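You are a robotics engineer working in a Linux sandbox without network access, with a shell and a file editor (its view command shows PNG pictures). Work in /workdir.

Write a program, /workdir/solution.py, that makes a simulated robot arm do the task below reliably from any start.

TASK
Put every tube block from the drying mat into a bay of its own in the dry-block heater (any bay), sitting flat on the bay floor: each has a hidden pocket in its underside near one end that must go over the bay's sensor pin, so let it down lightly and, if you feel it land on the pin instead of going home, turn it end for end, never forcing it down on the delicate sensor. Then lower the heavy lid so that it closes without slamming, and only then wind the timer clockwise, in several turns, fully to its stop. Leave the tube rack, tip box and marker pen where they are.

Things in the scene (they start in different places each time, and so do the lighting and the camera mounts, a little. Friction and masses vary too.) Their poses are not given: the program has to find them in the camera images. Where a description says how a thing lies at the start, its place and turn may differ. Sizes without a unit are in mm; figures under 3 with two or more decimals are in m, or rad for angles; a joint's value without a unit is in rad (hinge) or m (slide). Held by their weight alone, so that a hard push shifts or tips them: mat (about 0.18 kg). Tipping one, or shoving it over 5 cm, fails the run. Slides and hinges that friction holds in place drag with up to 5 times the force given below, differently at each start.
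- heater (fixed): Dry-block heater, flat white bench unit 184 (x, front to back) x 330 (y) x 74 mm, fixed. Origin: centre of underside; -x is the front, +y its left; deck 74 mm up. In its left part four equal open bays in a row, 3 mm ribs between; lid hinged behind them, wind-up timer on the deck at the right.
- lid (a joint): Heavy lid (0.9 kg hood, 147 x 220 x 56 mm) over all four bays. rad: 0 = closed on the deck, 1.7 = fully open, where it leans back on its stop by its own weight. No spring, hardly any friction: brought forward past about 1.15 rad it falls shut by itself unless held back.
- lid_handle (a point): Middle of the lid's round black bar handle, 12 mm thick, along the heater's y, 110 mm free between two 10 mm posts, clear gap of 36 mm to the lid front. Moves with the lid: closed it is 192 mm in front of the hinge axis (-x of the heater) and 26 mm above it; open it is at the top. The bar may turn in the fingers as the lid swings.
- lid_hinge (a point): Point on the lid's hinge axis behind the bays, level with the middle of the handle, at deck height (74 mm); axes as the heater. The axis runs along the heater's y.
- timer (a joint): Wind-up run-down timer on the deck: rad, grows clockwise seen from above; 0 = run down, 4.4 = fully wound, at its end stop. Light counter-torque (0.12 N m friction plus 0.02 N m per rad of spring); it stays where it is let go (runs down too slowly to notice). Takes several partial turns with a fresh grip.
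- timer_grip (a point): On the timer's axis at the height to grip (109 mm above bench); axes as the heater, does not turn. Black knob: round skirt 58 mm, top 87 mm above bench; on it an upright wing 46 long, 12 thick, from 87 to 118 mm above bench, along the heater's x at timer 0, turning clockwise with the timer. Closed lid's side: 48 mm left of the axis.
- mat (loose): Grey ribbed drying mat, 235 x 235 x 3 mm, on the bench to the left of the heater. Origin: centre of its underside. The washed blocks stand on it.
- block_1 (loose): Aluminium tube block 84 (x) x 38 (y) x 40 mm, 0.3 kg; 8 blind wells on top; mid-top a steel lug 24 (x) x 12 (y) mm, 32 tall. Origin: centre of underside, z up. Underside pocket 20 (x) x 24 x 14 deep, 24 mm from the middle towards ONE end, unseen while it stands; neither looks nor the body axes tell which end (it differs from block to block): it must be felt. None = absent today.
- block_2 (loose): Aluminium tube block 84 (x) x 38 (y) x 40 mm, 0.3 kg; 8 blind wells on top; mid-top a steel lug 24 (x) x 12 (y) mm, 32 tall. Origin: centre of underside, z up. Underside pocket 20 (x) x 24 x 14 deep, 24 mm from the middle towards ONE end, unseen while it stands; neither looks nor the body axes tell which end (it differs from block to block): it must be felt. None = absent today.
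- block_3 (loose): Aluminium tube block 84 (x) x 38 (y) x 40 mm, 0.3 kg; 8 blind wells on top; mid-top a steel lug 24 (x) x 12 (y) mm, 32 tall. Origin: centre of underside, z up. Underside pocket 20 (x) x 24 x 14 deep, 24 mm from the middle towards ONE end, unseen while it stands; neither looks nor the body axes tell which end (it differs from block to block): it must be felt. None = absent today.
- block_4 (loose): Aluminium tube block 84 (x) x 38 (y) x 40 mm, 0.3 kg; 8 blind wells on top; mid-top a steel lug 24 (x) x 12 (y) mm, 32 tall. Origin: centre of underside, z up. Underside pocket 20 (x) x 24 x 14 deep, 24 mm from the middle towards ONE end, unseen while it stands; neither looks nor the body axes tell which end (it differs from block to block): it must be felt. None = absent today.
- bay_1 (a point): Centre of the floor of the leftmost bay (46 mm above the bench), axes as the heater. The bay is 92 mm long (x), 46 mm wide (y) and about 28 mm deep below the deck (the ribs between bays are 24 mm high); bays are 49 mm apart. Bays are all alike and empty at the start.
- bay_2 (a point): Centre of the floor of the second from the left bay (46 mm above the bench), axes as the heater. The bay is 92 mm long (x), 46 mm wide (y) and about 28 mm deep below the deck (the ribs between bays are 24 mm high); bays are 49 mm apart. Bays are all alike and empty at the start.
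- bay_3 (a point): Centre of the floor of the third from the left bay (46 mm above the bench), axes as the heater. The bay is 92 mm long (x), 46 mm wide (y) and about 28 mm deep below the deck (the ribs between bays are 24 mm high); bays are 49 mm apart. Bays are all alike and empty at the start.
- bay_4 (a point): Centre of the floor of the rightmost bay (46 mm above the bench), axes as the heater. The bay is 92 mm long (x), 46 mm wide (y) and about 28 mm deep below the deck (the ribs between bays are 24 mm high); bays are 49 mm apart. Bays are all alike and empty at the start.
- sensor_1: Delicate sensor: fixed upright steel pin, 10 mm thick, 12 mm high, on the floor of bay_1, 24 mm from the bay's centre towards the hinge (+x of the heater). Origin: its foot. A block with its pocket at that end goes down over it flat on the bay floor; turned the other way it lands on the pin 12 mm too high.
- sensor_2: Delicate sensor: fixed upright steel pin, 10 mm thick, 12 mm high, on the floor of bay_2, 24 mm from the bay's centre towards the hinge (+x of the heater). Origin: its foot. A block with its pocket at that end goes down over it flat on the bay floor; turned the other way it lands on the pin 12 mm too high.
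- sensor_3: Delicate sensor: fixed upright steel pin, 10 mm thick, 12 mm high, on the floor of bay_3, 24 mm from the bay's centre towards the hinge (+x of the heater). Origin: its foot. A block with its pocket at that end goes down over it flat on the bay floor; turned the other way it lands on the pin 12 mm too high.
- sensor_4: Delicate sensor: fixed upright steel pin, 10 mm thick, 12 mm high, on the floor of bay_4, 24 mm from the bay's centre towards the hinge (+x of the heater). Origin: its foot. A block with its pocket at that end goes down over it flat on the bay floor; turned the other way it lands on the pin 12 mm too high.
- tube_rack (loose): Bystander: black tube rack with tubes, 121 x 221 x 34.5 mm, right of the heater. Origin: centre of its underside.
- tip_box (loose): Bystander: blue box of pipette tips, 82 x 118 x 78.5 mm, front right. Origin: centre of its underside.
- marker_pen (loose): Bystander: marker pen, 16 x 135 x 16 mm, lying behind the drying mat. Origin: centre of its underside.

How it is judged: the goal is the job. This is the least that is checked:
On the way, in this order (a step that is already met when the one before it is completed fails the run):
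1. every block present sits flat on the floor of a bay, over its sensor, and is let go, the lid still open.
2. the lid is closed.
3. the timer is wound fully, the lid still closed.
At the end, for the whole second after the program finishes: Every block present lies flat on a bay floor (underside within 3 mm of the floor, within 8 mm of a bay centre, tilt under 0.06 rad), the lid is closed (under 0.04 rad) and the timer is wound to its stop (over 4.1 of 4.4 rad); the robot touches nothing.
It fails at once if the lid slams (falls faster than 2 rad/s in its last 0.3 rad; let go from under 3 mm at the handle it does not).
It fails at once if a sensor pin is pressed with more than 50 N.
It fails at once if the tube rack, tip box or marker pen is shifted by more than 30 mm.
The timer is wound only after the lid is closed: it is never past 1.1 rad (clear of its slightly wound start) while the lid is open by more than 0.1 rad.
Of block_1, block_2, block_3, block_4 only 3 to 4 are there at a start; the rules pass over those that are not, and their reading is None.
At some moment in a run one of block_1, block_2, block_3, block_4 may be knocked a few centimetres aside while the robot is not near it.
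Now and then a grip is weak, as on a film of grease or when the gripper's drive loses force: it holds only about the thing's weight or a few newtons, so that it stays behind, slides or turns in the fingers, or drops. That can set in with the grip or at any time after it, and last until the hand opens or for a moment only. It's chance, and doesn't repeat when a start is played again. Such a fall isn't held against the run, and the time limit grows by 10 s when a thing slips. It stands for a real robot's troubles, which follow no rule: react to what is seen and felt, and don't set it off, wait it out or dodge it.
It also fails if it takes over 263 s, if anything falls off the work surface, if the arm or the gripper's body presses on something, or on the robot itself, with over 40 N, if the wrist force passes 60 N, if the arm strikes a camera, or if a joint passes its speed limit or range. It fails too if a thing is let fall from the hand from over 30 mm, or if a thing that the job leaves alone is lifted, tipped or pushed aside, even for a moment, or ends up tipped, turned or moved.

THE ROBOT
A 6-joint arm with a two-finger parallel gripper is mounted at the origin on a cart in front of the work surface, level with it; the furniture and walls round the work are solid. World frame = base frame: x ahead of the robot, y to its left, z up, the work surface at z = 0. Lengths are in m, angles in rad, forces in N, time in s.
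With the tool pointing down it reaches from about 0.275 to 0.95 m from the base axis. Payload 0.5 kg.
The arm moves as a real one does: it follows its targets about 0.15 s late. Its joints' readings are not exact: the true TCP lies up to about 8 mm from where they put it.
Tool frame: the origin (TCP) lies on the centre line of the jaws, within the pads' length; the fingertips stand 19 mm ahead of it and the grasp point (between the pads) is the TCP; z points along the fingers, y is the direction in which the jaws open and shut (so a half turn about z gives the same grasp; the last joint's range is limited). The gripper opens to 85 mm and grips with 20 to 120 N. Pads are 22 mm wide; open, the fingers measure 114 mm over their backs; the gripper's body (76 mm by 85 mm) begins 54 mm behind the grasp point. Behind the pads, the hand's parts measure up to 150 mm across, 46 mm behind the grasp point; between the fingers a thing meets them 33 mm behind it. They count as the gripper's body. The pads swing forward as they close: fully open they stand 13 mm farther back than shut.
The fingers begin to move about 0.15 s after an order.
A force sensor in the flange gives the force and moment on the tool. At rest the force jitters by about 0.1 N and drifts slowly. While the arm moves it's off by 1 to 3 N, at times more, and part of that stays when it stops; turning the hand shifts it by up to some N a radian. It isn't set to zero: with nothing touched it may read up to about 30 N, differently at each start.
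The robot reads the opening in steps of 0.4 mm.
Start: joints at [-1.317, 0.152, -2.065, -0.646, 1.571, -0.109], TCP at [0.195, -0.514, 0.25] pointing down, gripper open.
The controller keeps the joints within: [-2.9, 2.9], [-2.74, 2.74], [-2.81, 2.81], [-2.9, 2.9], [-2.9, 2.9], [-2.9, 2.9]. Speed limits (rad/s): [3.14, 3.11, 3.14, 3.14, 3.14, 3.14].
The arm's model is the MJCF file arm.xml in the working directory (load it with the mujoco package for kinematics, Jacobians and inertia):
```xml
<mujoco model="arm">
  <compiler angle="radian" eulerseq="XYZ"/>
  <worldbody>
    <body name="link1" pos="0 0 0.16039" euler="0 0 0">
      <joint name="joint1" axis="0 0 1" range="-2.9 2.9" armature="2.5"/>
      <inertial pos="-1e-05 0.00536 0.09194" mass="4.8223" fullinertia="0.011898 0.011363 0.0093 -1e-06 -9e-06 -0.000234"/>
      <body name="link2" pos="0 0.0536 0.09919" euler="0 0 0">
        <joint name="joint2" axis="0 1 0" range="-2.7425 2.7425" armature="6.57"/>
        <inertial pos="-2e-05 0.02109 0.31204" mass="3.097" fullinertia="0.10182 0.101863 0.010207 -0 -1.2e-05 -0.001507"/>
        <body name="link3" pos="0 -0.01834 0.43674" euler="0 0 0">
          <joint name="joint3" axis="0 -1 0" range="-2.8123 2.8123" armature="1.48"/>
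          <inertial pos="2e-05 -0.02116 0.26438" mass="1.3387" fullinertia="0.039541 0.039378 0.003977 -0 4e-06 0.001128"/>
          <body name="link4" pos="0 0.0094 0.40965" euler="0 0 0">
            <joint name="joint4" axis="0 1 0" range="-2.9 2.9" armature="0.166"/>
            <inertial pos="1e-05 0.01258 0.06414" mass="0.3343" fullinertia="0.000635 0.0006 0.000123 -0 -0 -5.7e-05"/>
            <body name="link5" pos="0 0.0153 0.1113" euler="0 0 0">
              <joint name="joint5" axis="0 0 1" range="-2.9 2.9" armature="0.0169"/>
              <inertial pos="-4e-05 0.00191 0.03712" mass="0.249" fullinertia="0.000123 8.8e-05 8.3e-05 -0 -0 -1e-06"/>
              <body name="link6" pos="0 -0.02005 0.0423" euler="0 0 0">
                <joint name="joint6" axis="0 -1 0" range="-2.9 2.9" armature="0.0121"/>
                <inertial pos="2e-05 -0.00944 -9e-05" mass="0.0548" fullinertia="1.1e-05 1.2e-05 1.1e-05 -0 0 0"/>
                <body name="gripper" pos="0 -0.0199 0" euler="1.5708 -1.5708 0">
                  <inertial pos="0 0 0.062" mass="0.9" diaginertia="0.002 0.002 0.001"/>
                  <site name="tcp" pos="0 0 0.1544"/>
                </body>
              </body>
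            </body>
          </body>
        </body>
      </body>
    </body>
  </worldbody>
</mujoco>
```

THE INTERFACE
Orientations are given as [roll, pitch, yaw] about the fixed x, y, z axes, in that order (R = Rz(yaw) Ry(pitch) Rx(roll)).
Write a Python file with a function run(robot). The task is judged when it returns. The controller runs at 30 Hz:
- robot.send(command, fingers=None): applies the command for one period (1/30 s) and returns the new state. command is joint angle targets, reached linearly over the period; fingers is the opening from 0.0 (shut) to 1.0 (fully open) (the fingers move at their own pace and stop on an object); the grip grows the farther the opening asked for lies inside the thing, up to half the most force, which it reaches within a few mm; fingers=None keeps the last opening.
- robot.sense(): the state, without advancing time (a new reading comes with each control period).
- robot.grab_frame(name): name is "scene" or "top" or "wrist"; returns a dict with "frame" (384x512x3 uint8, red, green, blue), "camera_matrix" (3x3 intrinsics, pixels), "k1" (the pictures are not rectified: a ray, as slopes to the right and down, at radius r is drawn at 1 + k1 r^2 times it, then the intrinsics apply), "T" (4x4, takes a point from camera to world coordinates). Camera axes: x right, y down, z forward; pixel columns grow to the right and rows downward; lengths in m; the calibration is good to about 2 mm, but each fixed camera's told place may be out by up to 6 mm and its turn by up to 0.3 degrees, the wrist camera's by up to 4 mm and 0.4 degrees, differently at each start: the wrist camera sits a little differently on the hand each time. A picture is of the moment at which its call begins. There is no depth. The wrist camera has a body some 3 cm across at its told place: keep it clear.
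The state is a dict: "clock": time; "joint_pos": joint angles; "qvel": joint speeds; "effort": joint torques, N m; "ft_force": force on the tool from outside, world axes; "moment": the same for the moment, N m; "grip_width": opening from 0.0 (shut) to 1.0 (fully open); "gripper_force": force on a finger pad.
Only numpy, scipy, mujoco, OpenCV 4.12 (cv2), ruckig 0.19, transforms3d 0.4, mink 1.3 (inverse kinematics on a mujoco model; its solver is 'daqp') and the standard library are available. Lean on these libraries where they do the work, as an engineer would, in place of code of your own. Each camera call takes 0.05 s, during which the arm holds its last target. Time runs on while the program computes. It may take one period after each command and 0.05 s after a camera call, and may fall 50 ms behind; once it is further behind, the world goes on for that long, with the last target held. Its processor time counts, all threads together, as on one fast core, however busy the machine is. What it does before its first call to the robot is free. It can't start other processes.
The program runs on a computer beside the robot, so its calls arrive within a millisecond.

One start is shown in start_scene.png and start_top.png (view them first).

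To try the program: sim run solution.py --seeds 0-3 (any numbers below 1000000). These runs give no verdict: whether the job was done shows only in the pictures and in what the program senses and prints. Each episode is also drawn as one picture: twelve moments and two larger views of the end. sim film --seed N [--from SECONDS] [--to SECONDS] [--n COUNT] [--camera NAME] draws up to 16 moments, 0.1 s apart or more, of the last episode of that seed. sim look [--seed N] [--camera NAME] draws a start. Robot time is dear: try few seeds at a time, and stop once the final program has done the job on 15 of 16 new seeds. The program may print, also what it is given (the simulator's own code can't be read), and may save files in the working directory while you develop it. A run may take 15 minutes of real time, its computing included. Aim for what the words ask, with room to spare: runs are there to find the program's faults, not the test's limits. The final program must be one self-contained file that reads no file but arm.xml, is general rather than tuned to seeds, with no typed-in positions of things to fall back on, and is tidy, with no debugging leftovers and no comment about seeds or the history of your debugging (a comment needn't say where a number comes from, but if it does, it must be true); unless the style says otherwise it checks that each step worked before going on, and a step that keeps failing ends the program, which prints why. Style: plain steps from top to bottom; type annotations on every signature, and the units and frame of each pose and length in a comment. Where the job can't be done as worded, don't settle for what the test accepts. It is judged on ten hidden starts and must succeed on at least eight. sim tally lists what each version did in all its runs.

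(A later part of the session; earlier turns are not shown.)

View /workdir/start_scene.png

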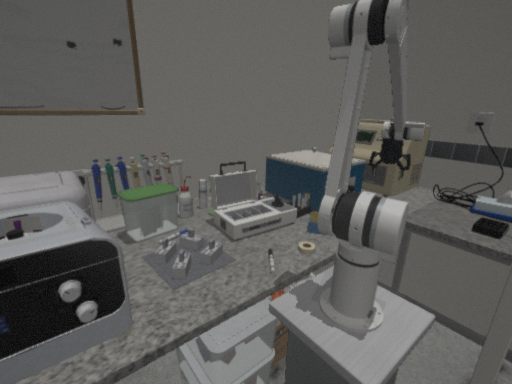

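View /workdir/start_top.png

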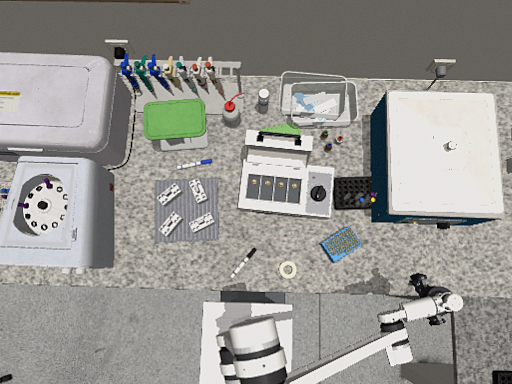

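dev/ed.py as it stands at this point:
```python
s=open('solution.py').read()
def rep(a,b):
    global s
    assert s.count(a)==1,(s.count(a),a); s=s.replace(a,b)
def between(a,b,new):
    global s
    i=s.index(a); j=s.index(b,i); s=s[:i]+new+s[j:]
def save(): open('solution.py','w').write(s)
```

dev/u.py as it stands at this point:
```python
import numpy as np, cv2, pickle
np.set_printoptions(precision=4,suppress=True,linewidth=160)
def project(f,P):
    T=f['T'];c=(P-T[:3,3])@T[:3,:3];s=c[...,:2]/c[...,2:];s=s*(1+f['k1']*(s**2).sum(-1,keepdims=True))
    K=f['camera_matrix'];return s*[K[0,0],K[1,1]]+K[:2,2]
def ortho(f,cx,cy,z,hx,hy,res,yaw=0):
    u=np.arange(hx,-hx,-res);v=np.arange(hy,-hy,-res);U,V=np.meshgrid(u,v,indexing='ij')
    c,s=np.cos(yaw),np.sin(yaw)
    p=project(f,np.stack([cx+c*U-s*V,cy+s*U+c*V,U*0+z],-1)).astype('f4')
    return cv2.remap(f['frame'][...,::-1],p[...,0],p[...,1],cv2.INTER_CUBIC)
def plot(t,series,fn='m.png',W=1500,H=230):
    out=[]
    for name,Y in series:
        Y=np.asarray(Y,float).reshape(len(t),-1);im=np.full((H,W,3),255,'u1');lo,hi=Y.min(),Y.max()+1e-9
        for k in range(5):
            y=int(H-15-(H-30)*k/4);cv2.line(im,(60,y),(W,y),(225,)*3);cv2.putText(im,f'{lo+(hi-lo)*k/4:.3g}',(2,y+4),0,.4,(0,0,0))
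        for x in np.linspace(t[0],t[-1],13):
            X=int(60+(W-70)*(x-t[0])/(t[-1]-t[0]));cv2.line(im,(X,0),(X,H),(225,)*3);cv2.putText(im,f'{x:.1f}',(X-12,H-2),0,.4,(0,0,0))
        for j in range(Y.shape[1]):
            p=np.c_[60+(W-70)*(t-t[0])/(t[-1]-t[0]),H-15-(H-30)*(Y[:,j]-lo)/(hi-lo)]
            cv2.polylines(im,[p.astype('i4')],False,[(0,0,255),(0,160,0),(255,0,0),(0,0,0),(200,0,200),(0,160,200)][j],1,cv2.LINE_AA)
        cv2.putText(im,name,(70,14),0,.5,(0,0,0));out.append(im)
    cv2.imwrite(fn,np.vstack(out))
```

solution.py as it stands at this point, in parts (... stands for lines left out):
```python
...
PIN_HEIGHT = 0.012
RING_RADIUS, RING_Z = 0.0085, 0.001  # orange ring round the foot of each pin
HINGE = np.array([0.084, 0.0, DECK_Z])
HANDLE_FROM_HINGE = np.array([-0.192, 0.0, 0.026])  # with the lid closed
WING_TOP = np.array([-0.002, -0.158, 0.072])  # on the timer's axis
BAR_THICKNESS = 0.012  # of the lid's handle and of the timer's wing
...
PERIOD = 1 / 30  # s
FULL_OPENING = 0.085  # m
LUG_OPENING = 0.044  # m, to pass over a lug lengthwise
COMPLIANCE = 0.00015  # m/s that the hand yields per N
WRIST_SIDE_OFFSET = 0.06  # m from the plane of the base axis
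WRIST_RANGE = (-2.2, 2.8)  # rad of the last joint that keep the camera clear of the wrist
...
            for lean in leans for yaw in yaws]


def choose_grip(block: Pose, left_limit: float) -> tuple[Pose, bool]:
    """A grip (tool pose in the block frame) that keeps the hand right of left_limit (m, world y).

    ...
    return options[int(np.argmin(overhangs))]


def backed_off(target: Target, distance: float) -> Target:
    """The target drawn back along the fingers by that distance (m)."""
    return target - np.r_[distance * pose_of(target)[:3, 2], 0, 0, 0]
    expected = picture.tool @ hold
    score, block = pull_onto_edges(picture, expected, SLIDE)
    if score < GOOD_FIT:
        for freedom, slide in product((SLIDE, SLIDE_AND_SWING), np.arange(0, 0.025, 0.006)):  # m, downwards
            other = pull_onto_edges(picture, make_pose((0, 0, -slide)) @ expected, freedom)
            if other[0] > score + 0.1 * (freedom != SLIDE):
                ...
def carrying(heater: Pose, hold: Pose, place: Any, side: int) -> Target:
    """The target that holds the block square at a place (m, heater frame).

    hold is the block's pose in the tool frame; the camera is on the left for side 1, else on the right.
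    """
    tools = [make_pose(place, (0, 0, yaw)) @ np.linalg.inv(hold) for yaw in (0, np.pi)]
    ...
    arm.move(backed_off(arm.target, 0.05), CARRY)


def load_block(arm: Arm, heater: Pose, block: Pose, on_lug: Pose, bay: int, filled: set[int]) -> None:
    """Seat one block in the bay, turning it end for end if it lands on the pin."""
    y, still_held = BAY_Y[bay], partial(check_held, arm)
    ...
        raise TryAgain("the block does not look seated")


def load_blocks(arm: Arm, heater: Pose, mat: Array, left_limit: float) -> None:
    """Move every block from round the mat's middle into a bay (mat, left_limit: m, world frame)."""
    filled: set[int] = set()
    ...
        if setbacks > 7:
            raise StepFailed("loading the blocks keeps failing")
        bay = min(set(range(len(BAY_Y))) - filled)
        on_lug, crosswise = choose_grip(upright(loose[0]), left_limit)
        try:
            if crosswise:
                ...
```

```bash
cd /workdir; python - <<'E'
import sys;sys.path.insert(0,'dev')
from ed import *
between("def choose_grip","def backed_off",'''def choose_grip(block: Pose, heater: Pose, mat: Array, left_limit: float) -> tuple[Pose, bool]:
    """A grip (tool pose in the block frame) that keeps the hand clear, and whether it is crosswise.

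    mat is the mat's middle and left_limit the farthest y for the hand (m, world frame). Only a block
    held by the lug's ends goes into a bay both ways round with the camera clear of the open lid, so
    the crosswise grips are just for a block that stands too far left for those.
    """
    def cost(option: tuple[Pose, bool]) -> float:
        """How far the hand would stick out of the free space, plus a little for awkwardness (m)."""
        grip, crosswise = option
        target = target_of(block @ grip)
        hand = transform(block @ grip, HAND_OUTLINE)
        x, y, _ = transform(np.linalg.inv(heater), hand).T
        into_lid = np.minimum(x - HINGE[0], LID_HALF_WIDTH + 0.01 - y).max()
        behind_mat = hand[:, 0].max() - max(mat[0] + MAT_WIDTH / 2 + 0.06, block[0, 3] + 0.075)
        overhang = max(0.0, hand[:, 1].max() - left_limit, into_lid, behind_mat)
        awkward = 0.004 * (crosswise + abs(grip[2, 0])) + 0.0002 * abs(target[3] + np.pi / 2)
        return overhang + awkward if wrist_allows(target) else np.inf

    kinds = (False, True) if block[1, 3] > left_limit - 0.1 else (False,)
    return min(((grip, crosswise) for crosswise in kinds for grip in grips(crosswise)), key=cost)


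''')
rep("choose_grip(upright(loose[0]), left_limit)","choose_grip(upright(loose[0]), heater, mat, left_limit)")
rep("HANDLE_FROM_HINGE = ","LID_HALF_WIDTH = 0.110\nHANDLE_FROM_HINGE = ")
between("        for freedom, slide in product","    slip = ",'''        for freedom, slide in product((SLIDE, SLIDE_AND_SWING, ANY_WAY), np.arange(0, 0.025, 0.006)):  # m, down
            other = pull_onto_edges(picture, make_pose((0, 0, -slide)) @ expected, freedom)
            if other[0] > score + 0.1 * (freedom != SLIDE):
                score, block = other
            if score > GOOD_FIT + 0.08:
                break
''')
between("def load_block(","def load_blocks",'''def lift(arm: Arm, hold: Pose, height: float) -> Pose:
    """Raise the block straight up by height (m), or put it back if the grip goes weak on the way.

    hold and the result are its pose in the tool frame before and after.
    """
    def weak() -> bool:
        return arm.state["gripper_force"] < FIRM_GRIP

    start = arm.target
    if weak() or arm.move(raised(start, min(height, 0.03)), 1.5 * SLOW, until=weak) \\
            or arm.move(raised(start, height), CARRY, until=weak):
        arm.settle()
        check_held(arm)
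        arm.feel(start, SLOW / 2, 2.5)
        raise TryAgain("the grip went weak")
    return held_block(arm, hold)


def load_block(arm: Arm, heater: Pose, block: Pose, on_lug: Pose, bay: int, filled: set[int]) -> None:
    """Seat one block (on_lug: the grip, block frame), turning it end for end if it lands on the pin."""
    y = BAY_Y[bay]
    start = (np.linalg.inv(heater) @ block)[:3, 3]  # m, heater frame
    over_lugs = any(BAY_Y[other] > min(y, start[1] - 0.03) for other in filled)
    height = 0.09 if over_lugs else 0.052  # m, heater frame: the underside clears what lies on the way

    def carry(to_x: float, to_y: float, side: int) -> None:
        """Take the block to a place (m, heater frame) at the carrying height."""
        arm.move(carrying(heater, hold, (to_x, to_y, height), side), CARRY, until=partial(check_held, arm))

    hold = pick(arm, block, on_lug)
    hold = lift(arm, hold, max(height - start[2], 0.01))
    carry(LEDGE_X, min(start[1], 0.2), RIGHT)
    carry(LEDGE_X, y, RIGHT)
    carry(0.0, y, RIGHT)
    hold = let_down(arm, heater, hold, bay, RIGHT)

    stopped_at = (np.linalg.inv(heater) @ arm.tool() @ hold)[2, 3]  # m above the bay floor
    if abs(stopped_at - PIN_HEIGHT) < 0.005:
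        print(f"  felt the pin {stopped_at * 1000:.1f} mm above the floor; turning the block")
        hold = lift(arm, hold, height - stopped_at)
        carry(LEDGE_X, y + 0.012, RIGHT)  # a little away from the block in the next bay
        carry(LEDGE_X, y + 0.012, LEFT)
        carry(0.0, y, LEFT)
        hold = let_down(arm, heater, hold, bay, LEFT)
    block = arm.tool() @ hold
    if bay_holding(block, heater) != bay:
        raise TryAgain("the block did not go home")

    arm.set_fingers(LUG_OPENING)
    arm.move(backed_off(arm.target, 0.05), 2 * SLOW)
    picture = arm.look()
    score, seen = fit_block(picture, block)
    if score < GOOD_FIT:
        score, seen = fit_fallen_block(picture, block)
    if score > FAIR_FIT and bay_holding(seen, heater) != bay:
        raise TryAgain("the block does not look seated")


''')
rep('''    if weak() or arm.move(raised(start, min(height, 0.03)), 1.5 * SLOW, until=weak) \\
            or arm.move(raised(start, height), CARRY, until=weak):
''','''    clear, top = raised(start, min(height, 0.03)), raised(start, height)
    if weak() or arm.move(clear, 1.5 * SLOW, until=weak) or arm.move(top, CARRY, until=weak):
''')
rep("COMPLIANCE = ","FIRM_GRIP = 20.0  # N on a pad\nLEFT, RIGHT = 1, -1  # the side of the hand that the wrist camera is on\nCOMPLIANCE = ")
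rep("the camera is on the left for side 1, else on the right.","side is LEFT or RIGHT.")
save()
E
cat solution.py; awk 'length>120' solution.py
python - <<'E'
import sys;sys.path[:0]=['dev','.']
import u,pickle
from solution import *
class R:
    q=np.array([0,0.1,-2.3,-.8,1.57,1.57])
    def sense(s):return {'joint_pos':s.q}
    def send(s,q,fingers=None):s.q=q.copy();return s.sense()
for x in(.47,.46,.45,.44):
    a=Arm(R());a.move(handle_target(make_pose((x,0,.046)),0));print(x,a.state['joint_pos'],a.ordered.data.xpos[4]);a.move(backed_off(a.target,.08));print(a.state['joint_pos'],a.ordered.data.xpos[4])
L,P,F,H=pickle.load(open('data/r_10584.pkl','rb'))
B=[f for f in F if f[0]==13][0][2][1];hold=np.linalg.inv(P[14][1]['tool'])@eased(B)
class A:
    def look(s):return Picture(**P[k][1])
    def opening(s):return .025
for k in range(14,20):hold=held_block(A(),hold);print(hold[:3,3],hold[:3,2])
E
```

```text
"""Load tube blocks into a dry-block heater, lower its lid and wind its timer.

Units: m, rad, s, N and N m throughout; places in a picture are in pixels.
Frames:
  world   the arm's base: x ahead, y left, z up, the bench at z = 0.
  tool    origin at the TCP, z along the fingers, y the way the jaws move.
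  heater  origin on the bay floor in the middle of the row of bays; x towards
          the hinge, y to the left, z up.
  block   origin in the middle of the underside; x along it, z towards the lug.
A Pose is a 4x4 matrix, in the world frame unless its comment says otherwise.
A Target is the tool's pose as [x, y, z, yaw, lean_x, lean_y] in the world
frame: pointing down at that yaw, then leant by that rotation vector.
"""

from collections.abc import Callable, Iterator
from dataclasses import dataclass, replace
from functools import cached_property, partial
from itertools import combinations, product
from typing import Any

import cv2
import mink
import mujoco
import numpy as np
import ruckig
from scipy.ndimage import gaussian_filter1d, maximum_filter1d
from scipy.optimize import least_squares
from scipy.spatial.distance import cdist

Array = np.ndarray
Pose = np.ndarray
Target = np.ndarray

# The heater (m, heater frame).
FLOOR_HEIGHT = 0.046  # bay floor above the bench
DECK_Z = 0.028
BAY_Y = (-0.0735, -0.0245, 0.0245, 0.0735)  # right to left, the order of filling
LEDGE_X = -0.06  # the deck in front of the bays, where a block that slips lands flat
PIN_X = 0.024
PIN_HEIGHT = 0.012
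RING_RADIUS, RING_Z = 0.0085, 0.001  # orange ring round the foot of each pin
HINGE = np.array([0.084, 0.0, DECK_Z])
LID_HALF_WIDTH = 0.110
HANDLE_FROM_HINGE = np.array([-0.192, 0.0, 0.026])  # with the lid closed
WING_TOP = np.array([-0.002, -0.158, 0.072])  # on the timer's axis
BAR_THICKNESS = 0.012  # of the lid's handle and of the timer's wing
LID_OPEN = 1.7  # rad
TIMER_STOP = 4.4  # rad

# A block (m, block frame).
BLOCK_SIZE = np.array([0.084, 0.038, 0.040])
LUG_SIZE = np.array([0.024, 0.012, 0.032])
WELLS = [(x, y) for x in (-0.0339, -0.0194, 0.0194, 0.0339) for y in (-0.0105, 0.0105)]
WELL_RADIUS = 0.0056
GRIP_Z = 0.064  # where the TCP goes on the lug

# The mat (m).
MAT_THICKNESS = 0.003
MAT_WIDTH = 0.235

# The robot.
PERIOD = 1 / 30  # s
FULL_OPENING = 0.085  # m
LUG_OPENING = 0.044  # m, to pass over a lug lengthwise
FIRM_GRIP = 20.0  # N on a pad
LEFT, RIGHT = 1, -1  # the side of the hand that the wrist camera is on
COMPLIANCE = 0.00015  # m/s that the hand yields per N
WRIST_SIDE_OFFSET = 0.06  # m from the plane of the base axis
WRIST_RANGE = (-2.2, 2.8)  # rad of the last joint that keep the camera clear of the wrist
HAND_OUTLINE = np.array(  # m, tool frame: outermost points of the linkage, body and camera
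    [(x, y, -0.08) for x in (-0.014, 0.014) for y in (-0.069, 0.069)]
    + [(x, y, -0.04) for x in (-0.02, 0.02) for y in (-0.056, 0.056)]
    + [(x, y, z) for x in (-0.04, 0.04) for y in (-0.03, 0.03) for z in (-0.054, -0.16)]
    + [(0.077 + x, -0.023 + y, -0.123) for x in (-0.02, 0.02) for y in (-0.02, 0.02)]
)
FAST, CARRY, SLOW, CREEP = 0.3, 0.18, 0.04, 0.009  # m/s

# Shares of a block's edges that show where they are expected.
FAIR_FIT, GOOD_FIT = 0.48, 0.62


class StepFailed(Exception):
    """A step could not be done; the message says why."""


class TryAgain(Exception):
    """One try at a step is over; the thing has to be looked at afresh."""


# ---------------------------------------------------------------- geometry


def make_pose(place: Any = (0, 0, 0), turn: Any = (0, 0, 0)) -> Pose:
    """Pose from a place (m) and a rotation vector (rad), both in its parent frame."""
    pose = np.eye(4)
    pose[:3, :3] = cv2.Rodrigues(np.array(turn, float))[0]
    pose[:3, 3] = place
    return pose


def transform(pose: Pose, points: Any) -> Array:
    """Points (m) in the pose's own frame, expressed in its parent frame."""
    return np.asarray(points) @ pose[:3, :3].T + pose[:3, 3]


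def yaw_of(pose: Pose) -> float:
    """Heading of the pose's x axis (rad) in its parent frame."""
    return float(np.arctan2(pose[1, 0], pose[0, 0]))


def tilt_of(pose: Pose) -> float:
    """Angle (rad) between the pose's z axis and its parent's."""
    return float(np.arccos(np.clip(pose[2, 2], -1, 1)))


def behind_box(points: Array, eye: Array, box: Pose, size: Any) -> Array:
    """Which points a box of that size (m) hides from the eye (m, all world frame)."""
    to_box = np.linalg.inv(box)
    start = transform(to_box, eye)
    rays = transform(to_box, points) - start + 1e-12
    half = np.asarray(size) / 2
    hits = np.stack([(-half - start) / rays, (half - start) / rays])
    enter, leave = hits.min(0).max(1), hits.max(0).min(1)
    return (enter < leave) & (enter < 1) & (leave > 0)


# ------------------------------------------------------------------ vision


@dataclass
class Picture:
    rgb: Array
    intrinsics: Array  # pixels
    k1: float
    camera: Pose
    tool: Pose  # where the hand was
    opening: float  # m between the pads

    def grey(self) -> Array:
        return self.rgb.astype(np.float32).mean(2)

    @cached_property
    def slopes(self) -> Array:
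        """Change of brightness per pixel, to the right and downwards."""
        grey = cv2.GaussianBlur(self.grey(), (0, 0), 0.7)
        return cv2.merge([cv2.Sobel(grey, -1, 1, 0), cv2.Sobel(grey, -1, 0, 1)]) / 8

    def orange(self) -> Array:
        """1 where the picture is orange, in light or shadow, else 0."""
        rgb = self.rgb.astype(np.float32)
        return np.clip((rgb[..., 0] - rgb[..., 2] - 10) / (rgb.sum(2) + 40) / 0.2, 0, 1)

    def project(self, points: Array) -> Array:
        """Pixels at which points (m, world frame) are drawn."""
        local = (points - self.camera[:3, 3]) @ self.camera[:3, :3]
        slopes = local[..., :2] / local[..., 2:]
        slopes = slopes * (1 + self.k1 * (slopes**2).sum(-1, keepdims=True))
        return slopes * np.diag(self.intrinsics)[:2] + self.intrinsics[:2, 2]

    def shows(self, points: Array) -> Array:
        """Which points (m, world frame) are in the picture and not behind the hand."""
        pixels, eye = self.project(points), self.camera[:3, 3]
        seen = np.all((pixels > 3) & (pixels < np.array(self.rgb.shape[1::-1]) - 4), 1)
        pad_y = self.opening / 2 + 0.007
        for centre, size in (  # m, tool frame
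            ((0, pad_y, -0.004), (0.025, 0.018, 0.048)),
            ((0, -pad_y, -0.004), (0.025, 0.018, 0.048)),
            ((0, 0, -0.045), (0.036, 0.150, 0.040)),
        ):
            seen &= ~behind_box(points, eye, self.tool @ make_pose(centre), size)
        return seen


def sample(image: Array, pixels: Array) -> Array:
    """The image's values at a 2-D array of pixels."""
    return cv2.remap(image, pixels.astype(np.float32), None, cv2.INTER_CUBIC,
                     borderMode=cv2.BORDER_REPLICATE)


def grid(half_x: float, half_y: float, cell: float) -> Array:
    """x and y (m) of a grid round the origin; x grows down the rows."""
    rows, columns = round(half_x / cell), round(half_y / cell)
    return np.mgrid[-rows:rows + 1, -columns:columns + 1] * cell


def plan_view(picture: Picture, image: Array, plane: Pose, reach: float, cell: float) -> Array:
    """The image redrawn on the plane's x-y grid, to +-reach (m) in cells of that size (m)."""
    x, y = grid(reach, reach, cell)
    return sample(image, picture.project(transform(plane, np.dstack([x, y, 0 * x]))))


def search(plan: Array, plane: Pose, cell: float, yaws: Array,
           rate: Callable[[Array], Array], least: float) -> list[tuple[float, Pose]]:
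    """Scores and poses of the separate matches in a plan view, best first.

    The plan (cell in m) is turned to each yaw (rad, about the plane's z), and
    rate slides a pattern over it.
    """
    middle = (len(plan) - 1) / 2
    peaks = []
    for yaw in yaws:
        turn = cv2.getRotationMatrix2D((middle, middle), -np.degrees(yaw), 1)
        scores = rate(cv2.warpAffine(plan, turn, plan.shape, borderMode=cv2.BORDER_REPLICATE))
        tops = (scores > least) & (scores == cv2.dilate(scores, np.ones((9, 9))))
        for index in np.argwhere(tops):
            x, y = (index - (np.array(scores.shape) - 1) / 2) * cell
            pose = plane @ make_pose(turn=(0, 0, yaw)) @ make_pose((x, y, 0))
            peaks.append((float(scores[tuple(index)]), pose))
    return best_apart(peaks)


def overlap(one: Pose, other: Pose) -> bool:
    """Whether blocks at these two poses would share space."""
    spine = [(x, 0, 0) for x in np.linspace(-0.025, 0.025, 5)]  # m, block frame
    return bool(cdist(transform(one, spine), transform(other, spine)).min() < 0.026)


def best_apart(rated: list[tuple[float, Pose]]) -> list[tuple[float, Pose]]:
    """Rated poses, best first, without those that overlap a better one."""
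    kept: list[tuple[float, Pose]] = []
    for index in np.argsort([-score for score, _ in rated])[:200]:
        if not any(overlap(rated[index][1], other) for _, other in kept):
            kept.append(rated[index])
    return kept


def correlation_with(pattern: Array) -> Callable[[Array], Array]:
    """A rating for search: normalised correlation with the pattern."""
    def rate(plan: Array) -> Array:
        striped = plan.copy()
        striped[::2] += 0.03 * np.ptp(plan)  # a blank patch would otherwise score 0 / 0
        return cv2.matchTemplate(striped, pattern.astype(np.float32), cv2.TM_CCOEFF_NORMED)
    return rate


def find_heater(top: Picture) -> Pose:
    """The heater's pose to a centimetre or two, from the look of its deck."""
    cell = 0.003  # m
    shift = np.array([0.0, -0.047, DECK_Z])  # m, heater frame: middle of the pattern
    x, y = grid(0.087, 0.174, cell) + shift[:2, None, None]
    pattern = np.full(x.shape, 0.55)
    pattern[(x > -0.080) & (y < 0.118) & (y > -0.210)] = 1.0  # deck
    pattern[(abs(x) < 0.046) & (abs(y) < 0.0965)] = 0.4  # bays
    pattern[(abs(x) < 0.075) & (abs(y + 0.161) < 0.042)] = 0.55  # timer's panel
    pattern[np.hypot(x, y - WING_TOP[1]) < 0.029] = 0.1  # knob
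    plane = make_pose((0.5, 0, FLOOR_HEIGHT + DECK_Z))  # spans the bench within reach
    plan = plan_view(top, top.grey(), plane, 0.51, cell)
    found = search(plan, plane, cell, np.arange(-0.6, 0.61, 0.03), correlation_with(pattern), 0.55)
    if not found:
        raise StepFailed("the top camera does not show the heater")
    return found[0][1] @ make_pose(-shift)


def find_mat(top: Picture, heater: Pose) -> Array:
    """Middle (m, world frame) of the group of blocks on the mat, left of the heater."""
    cell = 0.002  # m
    x, y = grid(0.048, 0.024, cell)
    pattern = 1.0 * ((abs(x) < BLOCK_SIZE[0] / 2) & (abs(y) < BLOCK_SIZE[1] / 2))
    for well_x, well_y in WELLS:
        pattern[np.hypot(x - well_x, y - well_y) < WELL_RADIUS] = 0.3
    pattern[(abs(x) < LUG_SIZE[0] / 2) & (abs(y) < LUG_SIZE[1] / 2)] = 0.5
    plane = heater @ make_pose((-0.05, 0.32, MAT_THICKNESS + BLOCK_SIZE[2] - FLOOR_HEIGHT))
    plan = plan_view(top, top.grey(), plane, 0.28, cell)
    rate = correlation_with(cv2.GaussianBlur(pattern, (0, 0), 0.8))
    found = search(plan, plane, cell, np.arange(0, np.pi, 0.09), rate, 0.4)
    places = [pose[:3, 3] for _, pose in found[:8] if (np.linalg.inv(heater) @ pose)[1, 3] > 0.14]
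    for trio in combinations(places, 3):
        if cdist(trio, trio).max() < MAT_WIDTH:
            return (np.min(trio, 0) + np.max(trio, 0)) / 2
    raise StepFailed("the top camera does not show the blocks on the mat")


def find_left_limit(top: Picture, mat: Array) -> float:
    """How far left (m, world y) the hand may go low down, beside the mat (m, world frame).

    The bench is speckled; the side of whatever stands on it there is smooth.
    """
    reach, cell, margin = 0.1, 0.005, 0.028  # m
    first = mat[1] + MAT_WIDTH / 2 + 0.01
    plan = plan_view(top, np.log(top.grey() + 10), make_pose((mat[0], first + reach, 0)), reach, cell)
    smooth = np.median(abs(plan[3:] - plan[:-3]), 0) < 0.03
    free = next(column for column in range(len(smooth) + 1) if smooth[column:column + 5].all())
    return float(first + free * cell - margin)


def ring_places(heater: Pose) -> Array:
    """The centres of the four rings (m, world frame)."""
    return transform(heater, [(PIN_X, y, RING_Z) for y in BAY_Y])


def find_ring_row(picture: Picture, rough: Pose) -> Pose:
    """The heater's pose to a few millimetres, from its row of orange rings."""
    cell = 0.001  # m
    x, y = grid(0.015, 0.09, cell)
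    pattern = sum(np.hypot(x, y - bay_y) < RING_RADIUS for bay_y in BAY_Y)
    plane = rough @ make_pose((PIN_X, 0, 0))
    plan = plan_view(picture, picture.orange(), plane, 0.125, cell)
    found = search(plan, plane, cell, np.arange(-0.09, 0.1, 0.015), correlation_with(pattern), 0.5)
    if not found:
        raise StepFailed("the wrist camera does not show the heater's four pins")
    return found[0][1] @ make_pose((-PIN_X, 0, 0))


def find_ring(picture: Picture, near: Array) -> Array | None:
    """Pixel of the centre of the ring near that place (m, world frame), if it shows whole."""
    reach, cell = 0.02, 0.00025  # m
    mask = plan_view(picture, picture.orange(), make_pose(near), reach, cell) > 0.5
    if mask.sum() * cell**2 < 0.35 * np.pi * RING_RADIUS**2:
        return None
    (column, row), radius = cv2.minEnclosingCircle(cv2.findNonZero(mask.astype(np.uint8)))
    if abs(radius * cell - RING_RADIUS) > 0.0012:
        return None
    return picture.project(near + (row * cell - reach, column * cell - reach, 0))


def top_face_edges() -> tuple[Array, Array]:
    """Points (m, block frame) on the top face's outline and wells, and their ways off the face."""
    half_x, half_y, top = BLOCK_SIZE * (0.5, 0.5, 1)
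    edges = []
    for side in (-1, 1):
        edges += [(x, side * half_y, top, 0, side, 0) for x in np.linspace(-0.04, 0.04, 33)]
        edges += [(side * half_x, y, top, side, 0, 0) for y in np.linspace(-0.017, 0.017, 17)]
    for angle in np.arange(16) * np.pi / 8:
        c, s = np.cos(angle), np.sin(angle)
        edges += [(x + WELL_RADIUS * c, y + WELL_RADIUS * s, top, -c, -s, 0) for x, y in WELLS]
    return np.array(edges)[:, :3], np.array(edges)[:, 3:]


EDGE_POINTS, EDGE_NORMALS = top_face_edges()
ON_OUTLINE = np.isclose(abs(EDGE_POINTS[:, :2]), BLOCK_SIZE[:2] / 2).any(1)

# Which shifts and turns (block axes) a fit may make.
ANY_WAY = (1, 1, 1, 1, 1, 1)
NO_TILT = (1, 1, 1, 0, 0, 1)
SLIDE = (1, 1, 1, 0, 0, 0)
SLIDE_AND_SWING = (1, 1, 1, 1, 0, 0)


def match_edges(picture: Picture, block: Pose, reach: float) -> tuple[Array, Array, Array, Array]:
    """Look within reach (pixels) of each visible edge point for an edge that runs the same way.

    Returns the points (m, block frame), the pixels found, the directions
    searched and the distances found (pixels; inf where there is no edge).
    """
    points, eye = transform(block, EDGE_POINTS), picture.camera[:3, 3]
    lug = block @ make_pose((0, 0, BLOCK_SIZE[2] + LUG_SIZE[2] / 2))
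< truncated lines 347-783 >
...dom != SLIDE):
                score, block = other
            if score > GOOD_FIT + 0.08:
                break
    slip = np.linalg.norm((block - expected)[:3, 3])
    if slip < 0.003 or score < max(FAIR_FIT, agreement(picture, expected) + 0.15):
        return hold
    print(f"  the block has shifted {slip * 1000:.0f} mm in the fingers")
    return np.linalg.inv(picture.tool) @ block


def eased(block: Pose) -> Pose:
    """The pose turned about the lug until its length slopes no more than the hand can lean by the lid."""
    slope = np.arcsin(block[2, 0])
    excess = slope - np.clip(slope, -0.22, 0.22)  # rad
    level_axis = np.cross((0, 0, 1), block[:3, 0]) / np.cos(slope)
    lug = transform(block, (0, 0, GRIP_Z))
    return make_pose(lug, excess * level_axis) @ make_pose(-lug) @ block


def pick(arm: Arm, block: Pose, on_lug: Pose) -> Pose:
    """Take a closer look and grip the block (on_lug: block frame); returns its pose in the tool frame."""
    hover = backed_off(target_of(upright(block) @ on_lug), 0.07)
    arm.step(arm.target, LUG_OPENING / FULL_OPENING)
    arm.move(raised(hover, 0.13))
    arm.move(hover)
    picture, top = arm.look(), make_pose(transform(block, (0, 0, BLOCK_SIZE[2])))
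    score, seen = fit_block(picture, block)
    if score < GOOD_FIT:
        score, seen = best_apart([(score, seen), *find_blocks(picture, top, 0.025)])[0]
        seen = seen @ make_pose(turn=(0, 0, np.pi * (seen[:3, 0] @ block[:3, 0] < 0)))
    if score < FAIR_FIT or np.linalg.norm((seen - block)[:2, 3]) > 0.015 or seen[:3, 0] @ block[:3, 0] < 0.96:
        raise TryAgain("the block is not where it was")

    grip, width = target_of(eased(seen) @ on_lug), abs(on_lug[:3, 1]) @ LUG_SIZE
    arm.move(backed_off(grip, 0.035), CARRY)
    arm.settle()
    if arm.feel(grip, SLOW, 6.0):
        if np.linalg.norm(arm.target[:3] - grip[:3]) > 0.008:
            raise TryAgain("the fingers met something beside the lug")
        arm.move(backed_off(arm.target, 0.002), SLOW)
    if tilt_of(seen) > 0.1:
        arm.close_gently(arm.resting_force(), width + 0.016, width - 0.005)
    arm.set_fingers(0.0)
    if not arm.holds(width):
        raise TryAgain("the fingers have no grip on the lug")
    return held_block(arm, np.linalg.inv(arm.tool()) @ eased(seen))


def carrying(heater: Pose, hold: Pose, place: Any, side: int) -> Target:
    """The target that holds the block square at a place (m, heater frame).

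    hold is the block's pose in the tool frame; side is LEFT or RIGHT.
    """
    tools = [make_pose(place, (0, 0, yaw)) @ np.linalg.inv(hold) for yaw in (0, np.pi)]
    return target_of(heater @ tools[int(tools[1][1, 0] * side > 0)])


def let_down(arm: Arm, heater: Pose, hold: Pose, bay: int, side: int) -> Pose:
    """Lower the block into the bay until it touches; returns its pose in the tool frame then."""
    y = BAY_Y[bay]
    arm.move(carrying(heater, hold, (0, y, DECK_Z + 0.012), side), 2 * SLOW, until=partial(check_held, arm))
    hold = held_block(arm, hold)
    arm.move(carrying(heater, hold, (0, y, DECK_Z + 0.012), side), SLOW)
    if not arm.feel(carrying(heater, hold, (0, y, PIN_HEIGHT + 0.003), side), SLOW / 2, 4.0):
        arm.feel(carrying(heater, hold, (0, y, -0.005), side), CREEP, 2.5)
    return held_block(arm, hold)


def draw_in(arm: Arm, block: Pose, on_lug: Pose) -> None:
    """Move a block from the mat's left edge to where the hand has room all round it."""
    pick(arm, block, on_lug)
    arm.move(raised(arm.target, 0.012), SLOW)
    arm.move(arm.target - (0, 0.07, 0, 0, 0, 0), CARRY / 2)
    arm.settle()
    arm.feel(raised(arm.target, -0.018), 1.5 * CREEP, 2.5)
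    arm.set_fingers(LUG_OPENING)
    arm.move(backed_off(arm.target, 0.05), CARRY)


def lift(arm: Arm, hold: Pose, height: float) -> Pose:
    """Raise the block straight up by height (m), or put it back if the grip goes weak on the way.

    hold and the result are its pose in the tool frame before and after.
    """
    def weak() -> bool:
        return arm.state["gripper_force"] < FIRM_GRIP

    start = arm.target
    clear, top = raised(start, min(height, 0.03)), raised(start, height)
    if weak() or arm.move(clear, 1.5 * SLOW, until=weak) or arm.move(top, CARRY, until=weak):
        arm.settle()
        check_held(arm)
        arm.feel(start, SLOW / 2, 2.5)
        raise TryAgain("the grip went weak")
    return held_block(arm, hold)


def load_block(arm: Arm, heater: Pose, block: Pose, on_lug: Pose, bay: int, filled: set[int]) -> None:
    """Seat one block (on_lug: the grip, block frame), turning it end for end if it lands on the pin."""
    y = BAY_Y[bay]
    start = (np.linalg.inv(heater) @ block)[:3, 3]  # m, heater frame
    over_lugs = any(BAY_Y[other] > min(y, start[1] - 0.03) for other in filled)
    height = 0.09 if over_lugs else 0.052  # m, heater frame: the underside clears what lies on the way

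    def carry(to_x: float, to_y: float, side: int) -> None:
        """Take the block to a place (m, heater frame) at the carrying height."""
        arm.move(carrying(heater, hold, (to_x, to_y, height), side), CARRY, until=partial(check_held, arm))

    hold = pick(arm, block, on_lug)
    hold = lift(arm, hold, max(height - start[2], 0.01))
    carry(LEDGE_X, min(start[1], 0.2), RIGHT)
    carry(LEDGE_X, y, RIGHT)
    carry(0.0, y, RIGHT)
    hold = let_down(arm, heater, hold, bay, RIGHT)

    stopped_at = (np.linalg.inv(heater) @ arm.tool() @ hold)[2, 3]  # m above the bay floor
    if abs(stopped_at - PIN_HEIGHT) < 0.005:
        print(f"  felt the pin {stopped_at * 1000:.1f} mm above the floor; turning the block")
        hold = lift(arm, hold, height - stopped_at)
        carry(LEDGE_X, y + 0.012, RIGHT)  # a little away from the block in the next bay
        carry(LEDGE_X, y + 0.012, LEFT)
        carry(0.0, y, LEFT)
        hold = let_down(arm, heater, hold, bay, LEFT)
    block = arm.tool() @ hold
    if bay_holding(block, heater) != bay:
        raise TryAgain("the block did not go home")

    arm.set_fingers(LUG_OPENING)
    arm.move(backed_off(arm.target, 0.05), 2 * SLOW)
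    picture = arm.look()
    score, seen = fit_block(picture, block)
    if score < GOOD_FIT:
        score, seen = fit_fallen_block(picture, block)
    if score > FAIR_FIT and bay_holding(seen, heater) != bay:
        raise TryAgain("the block does not look seated")


def load_blocks(arm: Arm, heater: Pose, mat: Array, left_limit: float) -> None:
    """Move every block from round the mat's middle into a bay (mat, left_limit: m, world frame)."""
    filled: set[int] = set()
    total, setbacks, stray = 3, 0, None
    while len(filled) < len(BAY_Y):
        loose = survey_mat(arm, heater, mat) if stray is None else [stray]
        total, stray = max(total, len(filled) + len(loose)), None
        if not loose:
            if len(filled) < total:
                raise StepFailed(f"{total - len(filled)} of {total} blocks cannot be found standing up")
            return
        if setbacks > 7:
            raise StepFailed("loading the blocks keeps failing")
        bay = min(set(range(len(BAY_Y))) - filled)
        on_lug, crosswise = choose_grip(upright(loose[0]), heater, mat, left_limit)
        try:
            if crosswise:
                print("  drawing a block in from the mat's edge")
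                setbacks += 1
                draw_in(arm, loose[0], on_lug)
                continue
            load_block(arm, heater, loose[0], on_lug, bay, filled)
        except TryAgain as reason:
            print(f"  {reason} at {arm.state['clock']:.0f} s; looking again")
            setbacks += 1
            arm.set_fingers(LUG_OPENING)
            arm.move(np.r_[backed_off(arm.target, 0.04)[:4], 0, 0], CARRY)
            stray = find_again(arm, heater, filled)
            if stray is None or bay_holding(stray, heater) is None:
                continue
            bay, stray = bay_holding(stray, heater), None
        filled.add(bay)
        print(f"block seated in bay {len(BAY_Y) - bay} at {arm.state['clock']:.0f} s")


# ----------------------------------------------------------- lid and timer


def handle_target(heater: Pose, angle: float, offset: Any = (0, 0, 0)) -> Target:
    """The target on the lid's handle at a lid angle (rad), plus an offset (m, the closed lid's axes).

    The hand leans back, so that the bar lies on the lower finger as the lid comes down.
    """
    place = HINGE + transform(make_pose(turn=(0, angle, 0)), HANDLE_FROM_HINGE + offset)
    return target_on(heater, place, -np.pi / 2, lean_x=0.22)


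def lower_lid(arm: Arm, heater: Pose) -> None:
    """Grip the handle and follow its arc, yielding sideways, until the lid rests on the deck."""
    angle = LID_OPEN - 0.025  # closing the fingers then draws the lid off its stop
    grip = handle_target(heater, angle)
    arm.rise_to(0.2)
    arm.move(target_on(heater, (-0.02, 0, 0.27), -np.pi / 2))
    arm.step(arm.target, LUG_OPENING / FULL_OPENING)
    arm.move(backed_off(grip, 0.045))
    arm.settle()
    zero = arm.resting_force()
    if not arm.feel(grip, SLOW, 6.0):
        arm.close_gently(zero, 0.022, BAR_THICKNESS - 0.001)  # lightly, as the bar has to turn in the pads
    if not arm.holds(BAR_THICKNESS):
        raise TryAgain("the fingers have no grip on the lid's handle")

    spoke = HANDLE_FROM_HINGE / np.linalg.norm(HANDLE_FROM_HINGE)
    speed, offset, empty_for, nearly_closed = 0.0, np.zeros(3), 0.0, 0.05  # rad/s, m, s, rad
    while angle > nearly_closed:
        speed = min(speed + 0.25 * PERIOD, 0.25, 0.04 + angle - nearly_closed)
        angle -= speed * PERIOD
        give = arm.give(zero, 2.0) @ (heater @ make_pose(turn=(0, angle, 0)))[:3, :3]
        offset = np.clip(offset + spoke * (give @ spoke) + (0, give[1], 0), -0.012, 0.012)
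        arm.step(handle_target(heater, angle, offset))
        empty_for = empty_for + PERIOD if arm.state["gripper_force"] < 0.1 else 0.0
        if empty_for > 0.3:
            raise TryAgain("the lid's handle slipped out of the fingers")
    arm.settle()
    if not arm.feel(handle_target(heater, -0.06, offset), CREEP, 6.0):
        raise TryAgain("the lid was not felt to land on the deck")


def close_lid(arm: Arm, heater: Pose) -> None:
    """Lower the lid, let go and check that it is down."""
    for _ in range(3):
        try:
            lower_lid(arm, heater)
        except TryAgain as reason:
            print(f"  {reason}")
        arm.set_fingers(0.026)
        arm.move(backed_off(arm.target, 0.07), 2 * SLOW)
        arm.move(backed_off(handle_target(heater, 0.0), 0.08))
        if shows_lid_closed(arm.look(), heater):
            print(f"lid closed at {arm.state['clock']:.0f} s")
            return
    raise StepFailed("closing the lid keeps failing")


def turn_knob(arm: Arm, zero: Array, sweep: float, margin: float) -> bool:
    """Turn clockwise by sweep + margin (rad), yielding sideways to force beyond zero (N, world axes).

    Within margin of the sweep it goes slowly and feels for the stop; True if that was met.
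    """
    turned, speed, torques = 0.0, 0.0, []
    while turned < sweep + margin:
        to_go = sweep - margin - turned
        speed = min(speed + 1.5 * PERIOD, 0.8, 0.18 + 2.5 * max(to_go, 0))  # rad/s
        turned += speed * PERIOD
        arm.step(arm.target + np.r_[arm.give(zero, 2.0), -speed * PERIOD, 0, 0])
        torques.append(arm.state["moment"][2])
        if to_go < 0 and len(torques) > 20 and torques[-1] - np.median(torques[-20:-8]) > 0.2:
            return True
    for _ in range(6):
        arm.step(arm.target)
    return False


def wind_once(arm: Arm, heater: Pose, angle: float, goal: float) -> bool:
    """Take a fresh grip at one timer angle and turn to another (rad); True if the stop was felt."""
    place = WING_TOP - (0, 0, 0.006)  # m, heater frame
    margin = 0.2 if goal >= TIMER_STOP else 0.0  # rad
    for half_turns in (2, 1, 0, -1):
        grip, end = (target_on(heater, place, half_turns * np.pi - a) for a in (angle, goal + margin))
        if wrist_allows(grip) and wrist_allows(end):
            break
    else:
        raise StepFailed("the wrist has no room to wind the timer")
    arm.move(raised(grip, 0.04))
    arm.settle()
    zero, stopped = arm.resting_force(), False
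    if not arm.feel(grip, SLOW, 6.0):
        arm.close_gently(zero, 0.019, BAR_THICKNESS / 2)
    if arm.holds(BAR_THICKNESS):
        stopped = turn_knob(arm, zero, goal - angle, margin)
        arm.move(np.r_[arm.target[:3], target_of(arm.tool())[3] + 0.01, 0, 0])  # takes the strain off
    arm.set_fingers(0.032)
    arm.move(raised(arm.target, 0.05), 2 * SLOW)
    return stopped


def wind_timer(arm: Arm, heater: Pose) -> None:
    """Wind in partial turns, reading the pointer after each, until the stop is felt and seen."""
    arm.rise_to(0.18)
    arm.move(target_on(heater, WING_TOP + (0, 0, 0.055), -np.pi / 2))
    arm.set_fingers(0.032)
    angle = read_timer(arm.look(), heater)
    for _ in range(7):
        turns_left = np.ceil((TIMER_STOP - angle) / 1.55)
        goal = angle + (TIMER_STOP - angle) / turns_left if turns_left > 1 else TIMER_STOP
        stopped = wind_once(arm, heater, angle, goal)
        angle = read_timer(arm.look(), heater)
        print(f"timer at {angle:.2f} rad" + (", against its stop" if stopped else ""))
        if stopped and angle > TIMER_STOP - 0.15:
            return
    raise StepFailed("the timer does not reach its stop")


def run(robot: Any) -> None:
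    cv2.setNumThreads(1)
    arm = Arm(robot)
    try:
        top = arm.look("top")
        heater = find_heater(top)
        mat = find_mat(top, heater)
        heater = calibrate_on_heater(arm, heater)
        load_blocks(arm, heater, mat, find_left_limit(top, mat))
        close_lid(arm, heater)
        wind_timer(arm, heater)
        arm.rise_to(0.22)
        arm.settle()
        print(f"done at {arm.state['clock']:.0f} s")
    except StepFailed as reason:
        print(f"stopped: {reason}")
0.47 [-0.1887  0.3727 -2.757  -1.7752  1.6118  1.3865] [0.1694 0.0131 0.2567]
[-0.1998 -0.1205 -2.756  -1.2805  1.6141  1.3757] [0.152  0.0148 0.3349]
0.46 [-0.1949  0.3725 -2.7819 -1.7996  1.6131  1.3805] [0.1594 0.014  0.2568]
[-0.2067 -0.152  -2.778  -1.2706  1.6156  1.3689] [0.1421 0.0158 0.3349]
0.45 [-0.1975  0.3725 -2.7923 -1.809   1.6134  1.3779] [0.1553 0.0145 0.2568]
[-0.2123 -0.1862 -2.7923 -1.2499  1.6167  1.3634] [0.1347 0.0166 0.3365]
0.44 [-0.1972  0.3717 -2.7923 -1.8067  1.613   1.3781] [0.1553 0.0145 0.257 ]
[-0.2149 -0.2243 -2.7923 -1.2098  1.617   1.3608] [0.1318 0.0169 0.3413]
[-0.0003  0.0007  0.0645] [ 0.0012 -0.003  -1.    ]
  the block has shifted 8 mm in the fingers
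[-0.0071 -0.0025  0.0628] [ 0.1516  0.1266 -0.9803]
[-0.0071 -0.0025  0.0628] [ 0.1516  0.1266 -0.9803]
[-0.0071 -0.0025  0.0628] [ 0.1516  0.1266 -0.9803]
[-0.0071 -0.0025  0.0628] [ 0.1516  0.1266 -0.9803]
[-0.0071 -0.0025  0.0628] [ 0.1516  0.1266 -0.9803]
```

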